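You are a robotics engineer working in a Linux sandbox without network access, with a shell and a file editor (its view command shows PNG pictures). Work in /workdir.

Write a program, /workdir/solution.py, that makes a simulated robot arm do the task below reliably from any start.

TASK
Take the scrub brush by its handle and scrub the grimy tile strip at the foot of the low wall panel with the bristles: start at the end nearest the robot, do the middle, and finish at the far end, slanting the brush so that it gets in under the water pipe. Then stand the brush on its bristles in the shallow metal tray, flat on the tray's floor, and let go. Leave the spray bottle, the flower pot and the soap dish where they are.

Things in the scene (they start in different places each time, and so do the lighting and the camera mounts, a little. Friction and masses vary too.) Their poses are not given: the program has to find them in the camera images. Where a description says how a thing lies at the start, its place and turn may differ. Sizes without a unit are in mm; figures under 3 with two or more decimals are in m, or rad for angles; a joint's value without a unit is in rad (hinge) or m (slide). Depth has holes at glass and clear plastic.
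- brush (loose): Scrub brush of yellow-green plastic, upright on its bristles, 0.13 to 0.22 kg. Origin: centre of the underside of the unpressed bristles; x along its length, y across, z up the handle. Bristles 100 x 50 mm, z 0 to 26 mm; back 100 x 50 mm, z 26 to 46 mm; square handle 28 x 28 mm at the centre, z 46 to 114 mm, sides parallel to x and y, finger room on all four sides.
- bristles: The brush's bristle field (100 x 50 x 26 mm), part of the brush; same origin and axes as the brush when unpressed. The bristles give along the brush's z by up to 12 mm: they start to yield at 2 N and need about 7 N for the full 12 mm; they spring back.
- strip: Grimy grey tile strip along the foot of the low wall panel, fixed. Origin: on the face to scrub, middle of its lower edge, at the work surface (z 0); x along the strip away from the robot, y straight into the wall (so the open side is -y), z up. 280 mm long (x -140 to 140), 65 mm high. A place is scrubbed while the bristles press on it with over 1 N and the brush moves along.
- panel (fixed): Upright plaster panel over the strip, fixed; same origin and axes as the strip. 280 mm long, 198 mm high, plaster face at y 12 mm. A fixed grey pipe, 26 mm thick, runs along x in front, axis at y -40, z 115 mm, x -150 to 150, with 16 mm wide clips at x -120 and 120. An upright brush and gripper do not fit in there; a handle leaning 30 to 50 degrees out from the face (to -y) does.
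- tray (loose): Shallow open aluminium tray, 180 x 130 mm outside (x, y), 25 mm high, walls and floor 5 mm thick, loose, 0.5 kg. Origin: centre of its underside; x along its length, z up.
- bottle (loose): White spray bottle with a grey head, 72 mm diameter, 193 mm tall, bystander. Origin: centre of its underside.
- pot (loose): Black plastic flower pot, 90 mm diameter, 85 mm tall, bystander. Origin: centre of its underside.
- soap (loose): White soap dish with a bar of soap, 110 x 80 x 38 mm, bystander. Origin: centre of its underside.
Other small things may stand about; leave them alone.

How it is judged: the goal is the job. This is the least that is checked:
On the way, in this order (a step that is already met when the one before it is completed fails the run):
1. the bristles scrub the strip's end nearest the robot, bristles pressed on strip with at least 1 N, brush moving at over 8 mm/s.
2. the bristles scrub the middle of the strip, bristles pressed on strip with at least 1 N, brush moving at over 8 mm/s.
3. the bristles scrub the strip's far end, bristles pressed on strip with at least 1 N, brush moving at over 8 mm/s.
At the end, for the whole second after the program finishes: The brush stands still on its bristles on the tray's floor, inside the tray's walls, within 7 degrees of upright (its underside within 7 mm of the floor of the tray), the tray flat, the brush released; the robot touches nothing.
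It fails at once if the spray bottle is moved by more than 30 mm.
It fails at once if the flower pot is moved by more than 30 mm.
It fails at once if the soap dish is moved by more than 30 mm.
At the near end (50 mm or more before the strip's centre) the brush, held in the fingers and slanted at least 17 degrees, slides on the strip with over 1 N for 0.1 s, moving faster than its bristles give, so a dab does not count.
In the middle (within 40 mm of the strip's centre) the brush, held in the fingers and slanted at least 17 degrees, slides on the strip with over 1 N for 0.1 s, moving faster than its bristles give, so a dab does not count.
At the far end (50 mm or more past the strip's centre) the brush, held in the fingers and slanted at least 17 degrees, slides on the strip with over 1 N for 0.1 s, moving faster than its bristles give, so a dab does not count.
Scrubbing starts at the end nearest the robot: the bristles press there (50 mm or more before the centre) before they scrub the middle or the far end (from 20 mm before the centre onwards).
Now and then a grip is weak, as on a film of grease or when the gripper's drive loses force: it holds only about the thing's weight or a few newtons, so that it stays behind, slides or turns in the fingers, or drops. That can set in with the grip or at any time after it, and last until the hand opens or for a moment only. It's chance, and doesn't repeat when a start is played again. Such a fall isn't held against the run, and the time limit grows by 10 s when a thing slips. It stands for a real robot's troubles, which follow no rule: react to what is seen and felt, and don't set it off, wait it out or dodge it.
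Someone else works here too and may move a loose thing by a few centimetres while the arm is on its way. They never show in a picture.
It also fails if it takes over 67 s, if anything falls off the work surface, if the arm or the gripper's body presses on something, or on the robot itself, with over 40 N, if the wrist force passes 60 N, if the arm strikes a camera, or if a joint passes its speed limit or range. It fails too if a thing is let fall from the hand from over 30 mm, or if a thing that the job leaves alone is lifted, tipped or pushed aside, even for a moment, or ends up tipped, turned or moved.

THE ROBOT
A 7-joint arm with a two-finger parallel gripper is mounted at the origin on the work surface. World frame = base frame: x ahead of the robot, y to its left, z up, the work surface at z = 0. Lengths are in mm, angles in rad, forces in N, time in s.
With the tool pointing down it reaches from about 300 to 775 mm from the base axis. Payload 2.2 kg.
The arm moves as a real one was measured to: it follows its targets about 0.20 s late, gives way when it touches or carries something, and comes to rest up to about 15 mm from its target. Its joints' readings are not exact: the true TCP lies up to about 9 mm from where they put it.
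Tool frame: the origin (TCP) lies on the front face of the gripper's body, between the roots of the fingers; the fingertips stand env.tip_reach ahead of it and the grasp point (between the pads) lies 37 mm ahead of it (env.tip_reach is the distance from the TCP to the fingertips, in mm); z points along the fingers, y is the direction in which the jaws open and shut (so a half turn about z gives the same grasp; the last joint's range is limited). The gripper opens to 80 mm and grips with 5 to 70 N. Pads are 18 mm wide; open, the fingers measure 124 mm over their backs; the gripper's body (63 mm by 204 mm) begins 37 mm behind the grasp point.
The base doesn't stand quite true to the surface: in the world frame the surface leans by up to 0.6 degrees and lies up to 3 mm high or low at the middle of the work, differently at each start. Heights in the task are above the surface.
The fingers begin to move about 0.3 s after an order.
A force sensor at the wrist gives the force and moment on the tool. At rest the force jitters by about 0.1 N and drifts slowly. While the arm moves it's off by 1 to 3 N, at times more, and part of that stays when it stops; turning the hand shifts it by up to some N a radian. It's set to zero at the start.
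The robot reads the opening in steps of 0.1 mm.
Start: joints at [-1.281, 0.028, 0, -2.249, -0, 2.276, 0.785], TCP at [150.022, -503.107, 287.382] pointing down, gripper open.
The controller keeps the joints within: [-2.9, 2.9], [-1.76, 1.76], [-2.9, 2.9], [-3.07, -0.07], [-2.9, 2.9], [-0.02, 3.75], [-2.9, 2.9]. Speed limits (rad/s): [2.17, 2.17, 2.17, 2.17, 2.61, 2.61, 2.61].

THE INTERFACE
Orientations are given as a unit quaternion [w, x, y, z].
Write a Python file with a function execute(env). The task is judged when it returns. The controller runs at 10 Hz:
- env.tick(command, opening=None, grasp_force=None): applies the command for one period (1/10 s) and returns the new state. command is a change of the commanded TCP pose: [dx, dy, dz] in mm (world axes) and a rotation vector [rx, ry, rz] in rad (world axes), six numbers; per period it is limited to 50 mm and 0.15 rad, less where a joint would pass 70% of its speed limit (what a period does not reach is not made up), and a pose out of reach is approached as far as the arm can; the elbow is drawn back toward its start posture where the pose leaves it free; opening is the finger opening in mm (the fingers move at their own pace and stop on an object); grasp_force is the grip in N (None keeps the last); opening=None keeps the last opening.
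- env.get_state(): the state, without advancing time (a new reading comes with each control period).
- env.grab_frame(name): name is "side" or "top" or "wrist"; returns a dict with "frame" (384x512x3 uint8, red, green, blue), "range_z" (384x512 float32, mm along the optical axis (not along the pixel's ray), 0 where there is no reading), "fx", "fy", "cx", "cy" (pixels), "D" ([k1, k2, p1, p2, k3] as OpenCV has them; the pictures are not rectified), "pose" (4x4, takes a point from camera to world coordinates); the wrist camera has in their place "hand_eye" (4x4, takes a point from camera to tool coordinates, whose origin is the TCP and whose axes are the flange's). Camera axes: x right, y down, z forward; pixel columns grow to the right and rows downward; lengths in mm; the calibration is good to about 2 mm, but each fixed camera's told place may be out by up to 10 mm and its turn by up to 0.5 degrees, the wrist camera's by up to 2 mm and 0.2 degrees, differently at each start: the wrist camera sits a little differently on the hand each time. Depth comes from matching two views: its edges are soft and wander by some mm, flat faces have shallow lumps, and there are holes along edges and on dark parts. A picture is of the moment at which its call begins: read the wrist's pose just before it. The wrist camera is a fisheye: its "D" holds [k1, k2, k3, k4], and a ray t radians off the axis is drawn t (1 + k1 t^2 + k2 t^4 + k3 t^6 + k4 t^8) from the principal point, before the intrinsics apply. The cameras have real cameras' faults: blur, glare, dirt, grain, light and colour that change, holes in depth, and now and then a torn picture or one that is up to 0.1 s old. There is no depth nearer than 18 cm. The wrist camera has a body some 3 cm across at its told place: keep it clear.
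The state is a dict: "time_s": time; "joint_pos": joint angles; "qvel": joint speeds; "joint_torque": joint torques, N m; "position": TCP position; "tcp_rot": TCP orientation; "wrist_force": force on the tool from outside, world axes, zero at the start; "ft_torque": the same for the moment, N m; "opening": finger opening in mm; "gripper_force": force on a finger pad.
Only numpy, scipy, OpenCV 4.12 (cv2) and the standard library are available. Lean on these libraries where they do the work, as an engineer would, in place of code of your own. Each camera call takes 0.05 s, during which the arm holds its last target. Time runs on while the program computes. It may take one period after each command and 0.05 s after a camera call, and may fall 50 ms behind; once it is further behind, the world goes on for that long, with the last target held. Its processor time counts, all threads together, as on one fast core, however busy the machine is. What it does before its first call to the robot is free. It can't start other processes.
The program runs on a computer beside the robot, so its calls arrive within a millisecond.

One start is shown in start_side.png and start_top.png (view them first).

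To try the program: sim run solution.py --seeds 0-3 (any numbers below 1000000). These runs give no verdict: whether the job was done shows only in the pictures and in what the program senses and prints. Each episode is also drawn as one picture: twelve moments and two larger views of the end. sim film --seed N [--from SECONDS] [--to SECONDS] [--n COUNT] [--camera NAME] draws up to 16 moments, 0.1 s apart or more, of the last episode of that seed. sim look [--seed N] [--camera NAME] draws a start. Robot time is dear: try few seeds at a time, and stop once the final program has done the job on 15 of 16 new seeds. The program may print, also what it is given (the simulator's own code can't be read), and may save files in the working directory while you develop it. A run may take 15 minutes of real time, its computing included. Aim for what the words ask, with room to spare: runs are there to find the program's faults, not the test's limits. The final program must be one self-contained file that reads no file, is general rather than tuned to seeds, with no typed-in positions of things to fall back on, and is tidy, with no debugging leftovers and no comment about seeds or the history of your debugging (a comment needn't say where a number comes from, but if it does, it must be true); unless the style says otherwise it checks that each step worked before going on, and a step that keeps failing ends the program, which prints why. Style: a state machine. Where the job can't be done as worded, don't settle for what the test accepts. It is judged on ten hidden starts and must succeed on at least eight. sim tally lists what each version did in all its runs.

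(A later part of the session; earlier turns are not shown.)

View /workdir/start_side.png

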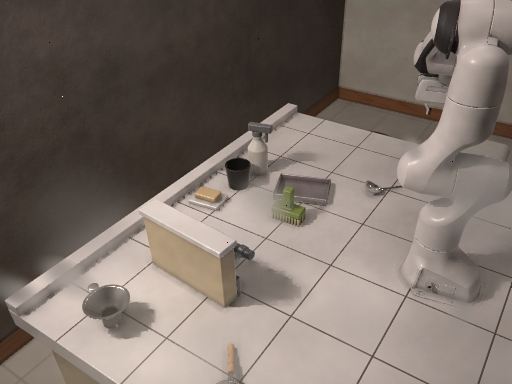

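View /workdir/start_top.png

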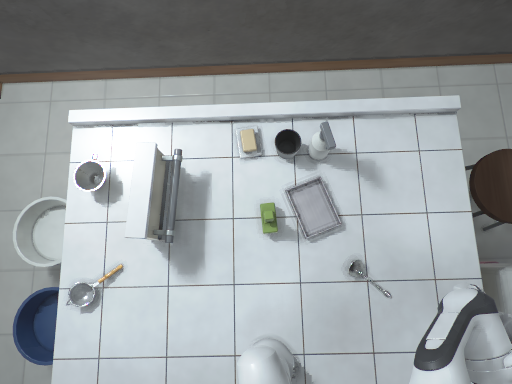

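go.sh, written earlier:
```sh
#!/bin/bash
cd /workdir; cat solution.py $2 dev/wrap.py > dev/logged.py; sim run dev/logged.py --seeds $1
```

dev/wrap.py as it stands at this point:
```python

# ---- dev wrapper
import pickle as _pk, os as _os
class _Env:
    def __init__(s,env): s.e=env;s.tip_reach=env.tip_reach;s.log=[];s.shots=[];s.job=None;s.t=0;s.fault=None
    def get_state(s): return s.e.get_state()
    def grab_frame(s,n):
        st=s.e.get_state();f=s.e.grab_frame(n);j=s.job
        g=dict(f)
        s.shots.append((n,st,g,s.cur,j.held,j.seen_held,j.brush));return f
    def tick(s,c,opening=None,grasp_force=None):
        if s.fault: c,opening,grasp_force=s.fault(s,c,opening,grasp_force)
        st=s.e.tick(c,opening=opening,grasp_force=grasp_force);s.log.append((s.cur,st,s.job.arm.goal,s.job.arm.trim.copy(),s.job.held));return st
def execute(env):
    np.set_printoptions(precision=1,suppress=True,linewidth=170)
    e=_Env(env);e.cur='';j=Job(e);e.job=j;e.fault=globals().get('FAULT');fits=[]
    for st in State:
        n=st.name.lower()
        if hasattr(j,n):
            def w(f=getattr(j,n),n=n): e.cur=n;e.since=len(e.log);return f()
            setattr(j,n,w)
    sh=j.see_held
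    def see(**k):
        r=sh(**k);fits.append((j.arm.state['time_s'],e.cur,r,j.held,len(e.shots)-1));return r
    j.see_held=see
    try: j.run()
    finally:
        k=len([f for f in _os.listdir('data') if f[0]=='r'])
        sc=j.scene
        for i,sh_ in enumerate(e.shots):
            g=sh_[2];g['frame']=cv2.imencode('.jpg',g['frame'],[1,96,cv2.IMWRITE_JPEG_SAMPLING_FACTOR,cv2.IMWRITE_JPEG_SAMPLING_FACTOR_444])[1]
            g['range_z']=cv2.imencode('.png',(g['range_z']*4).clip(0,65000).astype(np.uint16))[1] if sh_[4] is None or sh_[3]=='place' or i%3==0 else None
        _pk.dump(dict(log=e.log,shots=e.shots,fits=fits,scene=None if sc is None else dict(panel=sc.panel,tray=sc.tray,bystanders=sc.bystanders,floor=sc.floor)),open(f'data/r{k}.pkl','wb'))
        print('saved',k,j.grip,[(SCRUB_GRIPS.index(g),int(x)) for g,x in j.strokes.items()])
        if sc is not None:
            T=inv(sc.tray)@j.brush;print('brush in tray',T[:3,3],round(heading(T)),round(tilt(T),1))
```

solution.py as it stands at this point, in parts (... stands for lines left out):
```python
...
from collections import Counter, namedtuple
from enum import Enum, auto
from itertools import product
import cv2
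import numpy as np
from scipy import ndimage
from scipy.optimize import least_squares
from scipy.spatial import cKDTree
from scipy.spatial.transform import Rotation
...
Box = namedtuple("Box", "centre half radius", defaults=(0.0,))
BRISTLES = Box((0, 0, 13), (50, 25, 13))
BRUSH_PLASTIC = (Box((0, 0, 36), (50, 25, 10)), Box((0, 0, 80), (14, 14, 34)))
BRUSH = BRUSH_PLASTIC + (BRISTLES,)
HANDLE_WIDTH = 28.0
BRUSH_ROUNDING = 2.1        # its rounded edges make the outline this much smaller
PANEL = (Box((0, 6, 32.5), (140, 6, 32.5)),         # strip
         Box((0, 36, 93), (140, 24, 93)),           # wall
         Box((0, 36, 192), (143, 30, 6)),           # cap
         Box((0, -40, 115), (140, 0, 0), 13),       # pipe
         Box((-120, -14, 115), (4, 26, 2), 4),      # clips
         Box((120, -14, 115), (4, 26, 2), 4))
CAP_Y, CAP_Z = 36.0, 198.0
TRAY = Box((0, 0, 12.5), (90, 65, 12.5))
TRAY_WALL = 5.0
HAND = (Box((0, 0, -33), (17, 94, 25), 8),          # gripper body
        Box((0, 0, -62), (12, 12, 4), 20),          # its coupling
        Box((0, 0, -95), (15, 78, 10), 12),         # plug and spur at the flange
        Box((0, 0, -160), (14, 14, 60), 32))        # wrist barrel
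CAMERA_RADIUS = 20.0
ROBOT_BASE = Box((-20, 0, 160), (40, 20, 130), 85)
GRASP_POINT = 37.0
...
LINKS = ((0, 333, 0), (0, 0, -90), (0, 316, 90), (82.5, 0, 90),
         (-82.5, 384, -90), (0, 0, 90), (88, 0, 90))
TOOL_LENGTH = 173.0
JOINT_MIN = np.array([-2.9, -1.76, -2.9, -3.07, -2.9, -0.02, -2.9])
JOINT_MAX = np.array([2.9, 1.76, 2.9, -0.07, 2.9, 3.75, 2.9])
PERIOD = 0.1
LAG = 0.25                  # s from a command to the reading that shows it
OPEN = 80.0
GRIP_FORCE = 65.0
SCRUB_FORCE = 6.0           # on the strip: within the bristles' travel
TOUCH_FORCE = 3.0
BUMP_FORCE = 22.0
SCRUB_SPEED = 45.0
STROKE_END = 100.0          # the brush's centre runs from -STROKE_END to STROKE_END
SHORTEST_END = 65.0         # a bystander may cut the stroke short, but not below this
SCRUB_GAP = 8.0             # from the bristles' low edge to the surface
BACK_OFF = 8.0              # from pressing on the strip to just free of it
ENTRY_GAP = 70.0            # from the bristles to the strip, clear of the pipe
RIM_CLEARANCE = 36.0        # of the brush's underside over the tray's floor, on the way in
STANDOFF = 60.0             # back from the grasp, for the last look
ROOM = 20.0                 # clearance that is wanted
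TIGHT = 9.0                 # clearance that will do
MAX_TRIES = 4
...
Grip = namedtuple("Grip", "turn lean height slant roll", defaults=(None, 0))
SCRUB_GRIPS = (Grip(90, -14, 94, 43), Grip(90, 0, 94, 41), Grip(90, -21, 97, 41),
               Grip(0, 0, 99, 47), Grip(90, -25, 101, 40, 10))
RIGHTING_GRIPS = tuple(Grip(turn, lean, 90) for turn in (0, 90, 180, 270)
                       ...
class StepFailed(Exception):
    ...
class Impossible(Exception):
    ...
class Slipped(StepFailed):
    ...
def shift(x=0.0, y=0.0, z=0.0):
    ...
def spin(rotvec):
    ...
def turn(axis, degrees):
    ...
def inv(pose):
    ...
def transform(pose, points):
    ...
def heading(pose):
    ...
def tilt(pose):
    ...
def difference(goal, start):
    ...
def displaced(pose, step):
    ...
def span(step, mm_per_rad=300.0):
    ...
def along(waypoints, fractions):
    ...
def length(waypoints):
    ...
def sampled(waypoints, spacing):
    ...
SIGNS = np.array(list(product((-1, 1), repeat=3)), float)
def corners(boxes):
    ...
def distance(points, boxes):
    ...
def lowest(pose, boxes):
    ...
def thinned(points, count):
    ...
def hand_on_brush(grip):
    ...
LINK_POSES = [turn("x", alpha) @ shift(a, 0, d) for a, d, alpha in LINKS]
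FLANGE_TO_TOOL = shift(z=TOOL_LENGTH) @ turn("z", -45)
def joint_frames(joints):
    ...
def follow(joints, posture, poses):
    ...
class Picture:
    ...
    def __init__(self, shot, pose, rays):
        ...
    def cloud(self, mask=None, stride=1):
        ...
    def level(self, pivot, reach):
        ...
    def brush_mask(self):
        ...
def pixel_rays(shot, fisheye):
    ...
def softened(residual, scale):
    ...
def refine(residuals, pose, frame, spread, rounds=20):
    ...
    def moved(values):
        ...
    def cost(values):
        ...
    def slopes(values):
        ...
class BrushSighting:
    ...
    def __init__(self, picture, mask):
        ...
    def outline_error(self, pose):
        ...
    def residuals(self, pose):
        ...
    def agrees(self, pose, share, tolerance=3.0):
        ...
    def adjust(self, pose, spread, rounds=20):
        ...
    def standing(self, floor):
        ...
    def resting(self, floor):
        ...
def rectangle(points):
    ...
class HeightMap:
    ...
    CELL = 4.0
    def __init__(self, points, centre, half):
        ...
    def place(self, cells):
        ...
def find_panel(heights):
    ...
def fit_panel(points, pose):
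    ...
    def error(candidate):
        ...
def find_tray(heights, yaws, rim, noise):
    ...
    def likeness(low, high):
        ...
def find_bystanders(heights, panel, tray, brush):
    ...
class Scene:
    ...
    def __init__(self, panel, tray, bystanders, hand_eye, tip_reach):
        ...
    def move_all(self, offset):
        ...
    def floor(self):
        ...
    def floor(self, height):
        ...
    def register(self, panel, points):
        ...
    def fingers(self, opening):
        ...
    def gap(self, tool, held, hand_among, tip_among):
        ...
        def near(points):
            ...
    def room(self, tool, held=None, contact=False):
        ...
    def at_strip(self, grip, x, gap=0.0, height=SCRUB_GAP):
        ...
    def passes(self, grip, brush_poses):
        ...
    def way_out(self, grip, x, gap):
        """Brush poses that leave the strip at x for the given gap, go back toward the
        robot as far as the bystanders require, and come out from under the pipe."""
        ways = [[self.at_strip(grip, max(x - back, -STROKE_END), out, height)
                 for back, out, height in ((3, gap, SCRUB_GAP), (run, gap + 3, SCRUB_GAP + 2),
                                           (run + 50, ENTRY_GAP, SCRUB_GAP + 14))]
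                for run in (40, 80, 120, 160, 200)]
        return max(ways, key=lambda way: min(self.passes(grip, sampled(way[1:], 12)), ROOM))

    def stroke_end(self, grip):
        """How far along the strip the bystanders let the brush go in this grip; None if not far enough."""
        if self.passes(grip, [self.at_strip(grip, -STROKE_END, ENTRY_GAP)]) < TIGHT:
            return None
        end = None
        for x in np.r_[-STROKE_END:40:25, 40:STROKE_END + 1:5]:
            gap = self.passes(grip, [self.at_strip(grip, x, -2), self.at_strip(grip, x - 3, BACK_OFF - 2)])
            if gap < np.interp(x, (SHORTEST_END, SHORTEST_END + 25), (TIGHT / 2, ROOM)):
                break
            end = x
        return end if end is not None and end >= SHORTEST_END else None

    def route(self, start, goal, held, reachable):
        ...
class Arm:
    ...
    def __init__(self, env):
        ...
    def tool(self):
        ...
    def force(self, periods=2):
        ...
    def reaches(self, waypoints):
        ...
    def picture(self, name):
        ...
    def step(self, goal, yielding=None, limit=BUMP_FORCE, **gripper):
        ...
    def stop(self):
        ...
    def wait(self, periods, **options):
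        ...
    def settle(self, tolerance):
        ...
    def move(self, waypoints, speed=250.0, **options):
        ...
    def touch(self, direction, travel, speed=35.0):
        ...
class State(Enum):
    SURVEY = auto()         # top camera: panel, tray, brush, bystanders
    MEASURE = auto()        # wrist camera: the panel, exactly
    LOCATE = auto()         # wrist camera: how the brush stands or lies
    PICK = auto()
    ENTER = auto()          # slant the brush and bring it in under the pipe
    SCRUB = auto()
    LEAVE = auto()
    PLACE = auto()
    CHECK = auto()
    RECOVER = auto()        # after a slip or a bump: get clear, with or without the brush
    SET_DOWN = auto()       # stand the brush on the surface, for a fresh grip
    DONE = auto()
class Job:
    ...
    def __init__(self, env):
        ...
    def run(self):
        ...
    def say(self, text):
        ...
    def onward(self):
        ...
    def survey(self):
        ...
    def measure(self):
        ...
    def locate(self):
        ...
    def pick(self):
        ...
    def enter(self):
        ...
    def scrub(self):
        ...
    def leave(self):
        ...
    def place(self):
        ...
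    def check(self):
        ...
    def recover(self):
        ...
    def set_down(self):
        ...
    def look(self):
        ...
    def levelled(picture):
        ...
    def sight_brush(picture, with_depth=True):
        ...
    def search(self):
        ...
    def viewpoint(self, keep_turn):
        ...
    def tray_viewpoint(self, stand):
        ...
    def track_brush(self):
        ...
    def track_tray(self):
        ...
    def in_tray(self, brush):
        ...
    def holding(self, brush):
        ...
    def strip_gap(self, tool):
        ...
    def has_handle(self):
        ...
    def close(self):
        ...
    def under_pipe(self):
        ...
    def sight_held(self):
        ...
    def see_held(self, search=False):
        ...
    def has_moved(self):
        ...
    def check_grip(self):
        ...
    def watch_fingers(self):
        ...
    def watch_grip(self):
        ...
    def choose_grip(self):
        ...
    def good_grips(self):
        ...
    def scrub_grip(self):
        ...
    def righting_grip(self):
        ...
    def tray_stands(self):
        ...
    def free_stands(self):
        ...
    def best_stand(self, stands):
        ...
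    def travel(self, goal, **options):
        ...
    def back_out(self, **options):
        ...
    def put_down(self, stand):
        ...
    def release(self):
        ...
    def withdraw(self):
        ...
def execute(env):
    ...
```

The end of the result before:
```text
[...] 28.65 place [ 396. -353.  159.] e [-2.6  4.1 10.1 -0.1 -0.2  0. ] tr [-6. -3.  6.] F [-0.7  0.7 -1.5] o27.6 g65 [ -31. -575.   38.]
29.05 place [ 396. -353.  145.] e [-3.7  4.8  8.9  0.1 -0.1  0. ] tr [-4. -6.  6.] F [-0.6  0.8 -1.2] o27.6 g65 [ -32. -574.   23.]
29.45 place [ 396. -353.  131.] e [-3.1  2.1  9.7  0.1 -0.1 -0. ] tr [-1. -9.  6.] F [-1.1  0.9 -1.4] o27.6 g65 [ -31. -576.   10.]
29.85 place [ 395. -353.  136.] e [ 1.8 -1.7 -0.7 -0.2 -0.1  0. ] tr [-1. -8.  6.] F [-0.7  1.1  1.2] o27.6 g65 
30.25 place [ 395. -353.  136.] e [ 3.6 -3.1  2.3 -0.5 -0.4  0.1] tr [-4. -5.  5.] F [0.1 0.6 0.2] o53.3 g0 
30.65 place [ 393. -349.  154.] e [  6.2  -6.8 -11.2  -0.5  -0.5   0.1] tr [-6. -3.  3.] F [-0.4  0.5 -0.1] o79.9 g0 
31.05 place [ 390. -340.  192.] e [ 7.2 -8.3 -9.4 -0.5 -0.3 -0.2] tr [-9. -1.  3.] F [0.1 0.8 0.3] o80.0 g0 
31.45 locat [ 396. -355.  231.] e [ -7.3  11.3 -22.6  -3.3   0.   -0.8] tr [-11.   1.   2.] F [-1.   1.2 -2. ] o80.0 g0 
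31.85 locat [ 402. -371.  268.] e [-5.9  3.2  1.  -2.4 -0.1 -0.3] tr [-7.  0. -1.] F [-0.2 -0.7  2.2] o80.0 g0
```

```bash
cd /workdir; python3 - <<'E'
exec(open('dev/ed.py').read())
rep("self.at_strip(grip, x - 3, BACK_OFF - 2)","self.at_strip(grip, x - BACK_OFF, BACK_OFF - 2)")
rep("((3, gap, SCRUB_GAP)","((BACK_OFF, gap, SCRUB_GAP)")
save()
w=open('dev/wrap.py').read()
w=w.replace("st=s.e.tick(c,opening=opening,grasp_force=grasp_force);","st=s.e.tick(c,opening=opening,grasp_force=grasp_force)\n        if getattr(s,'spoof',None): st=dict(st);s.spoof(st)\n        ")
w=w.replace("    def get_state(s): return s.e.get_state()","    def get_state(s):\n        st=dict(s.e.get_state())\n        if getattr(s,'spoof',None): s.spoof(st)\n        return st")
open('dev/wrap.py','w').write(w)
E
cat > dev/fault.py <<'E'

def make_fault(state,after,kind):
    t={'n':None,'done':False}
    def f(s,c,o,g):
        if t['done']: return c,o,g
        if t['n'] is None:
            if s.cur==state and len(s.log)-s.since>=after and s.job.held is not None: t['n']=0;print('   FAULT',kind,round(s.job.arm.state['time_s'],1))
            else: return c,o,g
        t['n']+=1
        if o is not None and o>50: t['done']=True;s.spoof=None;return c,o,65
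        if kind=='drop':
            if t['n']<=8:
                s.spoof=lambda st:st.update(opening=27.6,gripper_force=65.)
                return c,33,g
            if t['n']>12: s.spoof=None;t['done']=True
            return c,0,g
        s.spoof=lambda st:st.update(gripper_force=65.)
        return c,o,5
    return f
E
f(){ (cat dev/fault.py; echo "FAULT=make_fault('$2',$3,'$4')") > dev/f.py; dev/go.sh $1 dev/f.py; }
f 30 scrub 20 drop; f 31 scrub 15 weak; f 32 place 24 drop; f 33 enter 12 drop
```

```text
seed 30: ran (44.84 s, 2.09 s of it while the program computed)
  peaks (forces smoothed over 0.04 s; joint_speed as a share of its limit): {'wrist_N': 7.28, 'joint_speed': 0.69}
  printed:
      0.0 s  SURVEY
      0.6 s  MEASURE
      3.8 s  LOCATE
      3.9 s  PICK
      8.8 s  ENTER
     15.1 s  SCRUB
       FAULT drop 17.3
     17.9 s  SCRUB failed: the brush has lost the strip
     17.9 s  RECOVER
     18.6 s  RECOVER failed: the brush has left the fingers
     18.6 s  RECOVER
     19.7 s  LOCATE
     21.1 s  PICK
     26.3 s  PICK failed: the brush has slid or turned in the fingers
     26.3 s  RECOVER
     26.5 s  SET_DOWN
     33.9 s  PICK
     35.3 s  PICK failed: the brush is not where it was
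     35.3 s  RECOVER
     36.4 s  LOCATE
     40.2 s  PICK
     40.2 s  PICK failed: the handle is out of the hand's reach
     40.2 s  RECOVER
     41.4 s  LOCATE
     43.1 s  PICK
     43.1 s  PICK failed: the handle is out of the hand's reach
     43.1 s  Giving up: PICK has failed 4 times.
    saved 13 Grip(turn=90, lean=-14, height=94, slant=43, roll=0) [(0, 100), (1, 100), (2, 100), (3, 100), (4, 100)]
    brush in tray [128.5 419.8  31.3] -169 98.7
seed 30 drawn, picture: /workdir/pics/film_38_30.png
1 run
seed 31: ran (53.11 s, 0.76 s of it while the program computed)
  peaks (forces smoothed over 0.04 s; joint_speed as a share of its limit): {'wrist_N': 7.63, 'joint_speed': 0.66}; upsets: ['brush was moved 18 mm at 5.1 s']
  printed:
      0.0 s  SURVEY
      0.6 s  MEASURE
      3.9 s  LOCATE
      4.0 s  PICK
     10.1 s  ENTER
     16.5 s  SCRUB
       FAULT weak 18.2
     18.5 s  SCRUB failed: the brush has lost the strip
     18.5 s  RECOVER
     20.4 s  SET_DOWN
     24.4 s  PICK
     28.1 s  ENTER
     34.7 s  SCRUB
     40.2 s  the brush's centre went from -100 to 98 mm, pressing with 6.4 N
     40.2 s  LEAVE
     42.0 s  PLACE
     50.3 s  LOCATE
     51.5 s  CHECK
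     51.5 s  Done: the strip is scrubbed and the brush stands in the tray.
    saved 14 Grip(turn=90, lean=-14, height=94, slant=43, roll=0) [(0, 100), (1, 100), (2, 100), (3, 100), (4, 100)]
    brush in tray [-0.9 -6.5  4.9] 0 0.0
seed 31 drawn, picture: /workdir/pics/film_39_31.png
1 run
seed 32: ran (36.78 s, 0.92 s of it while the program computed)
  peaks (forces smoothed over 0.04 s; joint_speed as a share of its limit): {'wrist_N': 7.25, 'joint_speed': 0.64}
  printed:
      0.0 s  SURVEY
      0.8 s  MEASURE
      4.2 s  LOCATE
      4.3 s  PICK
     10.0 s  ENTER
     10.6 s  ENTER failed: the grip has lost its force
     10.6 s  RECOVER
     11.7 s  LOCATE
     12.5 s  PICK
     16.7 s  ENTER
     22.8 s  SCRUB
     28.3 s  the brush's centre went from -99 to 98 mm, pressing with 6.3 N
     28.3 s  LEAVE
     30.0 s  PLACE
       FAULT drop 32.6
     33.1 s  PLACE failed: the brush has slid or turned in the fingers
     33.1 s  RECOVER
     33.3 s  PLACE
     34.2 s  PLACE failed: the brush has left the fingers
     34.2 s  RECOVER
     35.2 s  LOCATE
     35.2 s  CHECK
     35.2 s  Done: the strip is scrubbed and the brush stands in the tray.
    saved 15 Grip(turn=90, lean=-14, height=94, slant=43, roll=0) [(0, 100), (1, 100), (2, 100), (3, 100), (4, 100)]
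    brush in tray [17.7  6.9  4.3] 2 0.0
seed 32 drawn, picture: /workdir/pics/film_40_32.png
1 run
seed 33: ran (53.43 s, 2.53 s of it while the program computed)
  peaks (forces smoothed over 0.04 s; joint_speed as a share of its limit): {'wrist_N': 2.13, 'joint_speed': 0.72}; upsets: ['brush was moved 18 mm at 6.1 s']
  printed:
      0.0 s  SURVEY
      0.8 s  MEASURE
      4.4 s  LOCATE
      4.6 s  PICK
     10.9 s  ENTER
       FAULT drop 12.2
     13.0 s  ENTER failed: the brush has slid or turned in the fingers
     13.0 s  RECOVER
     13.2 s  SET_DOWN
     13.8 s  SET_DOWN failed: the brush has left the fingers
     13.8 s  RECOVER
     14.8 s  LOCATE
     19.2 s  PICK
     23.2 s  PICK failed: the arm does not get to its goal
     23.2 s  RECOVER
     24.1 s  LOCATE
     29.0 s  PICK
     32.8 s  PICK failed: the arm does not get to its goal
     32.8 s  RECOVER
     33.8 s  LOCATE
     38.6 s  PICK
     42.5 s  PICK failed: the arm does not get to its goal
     42.5 s  RECOVER
     43.5 s  LOCATE
     48.2 s  PICK
     52.0 s  PICK failed: the arm does not get to its goal
     52.0 s  Giving up: PICK has failed 4 times.
    saved 16 Grip(turn=90, lean=-50, height=90, slant=None, roll=0) [(0, 100), (1, 100), (2, 100), (3, 80), (4, 100)]
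    brush in tray [-197.9  426.1   32.2] 27 99.5
seed 33 drawn, picture: /workdir/pics/film_41_33.png
1 run
```

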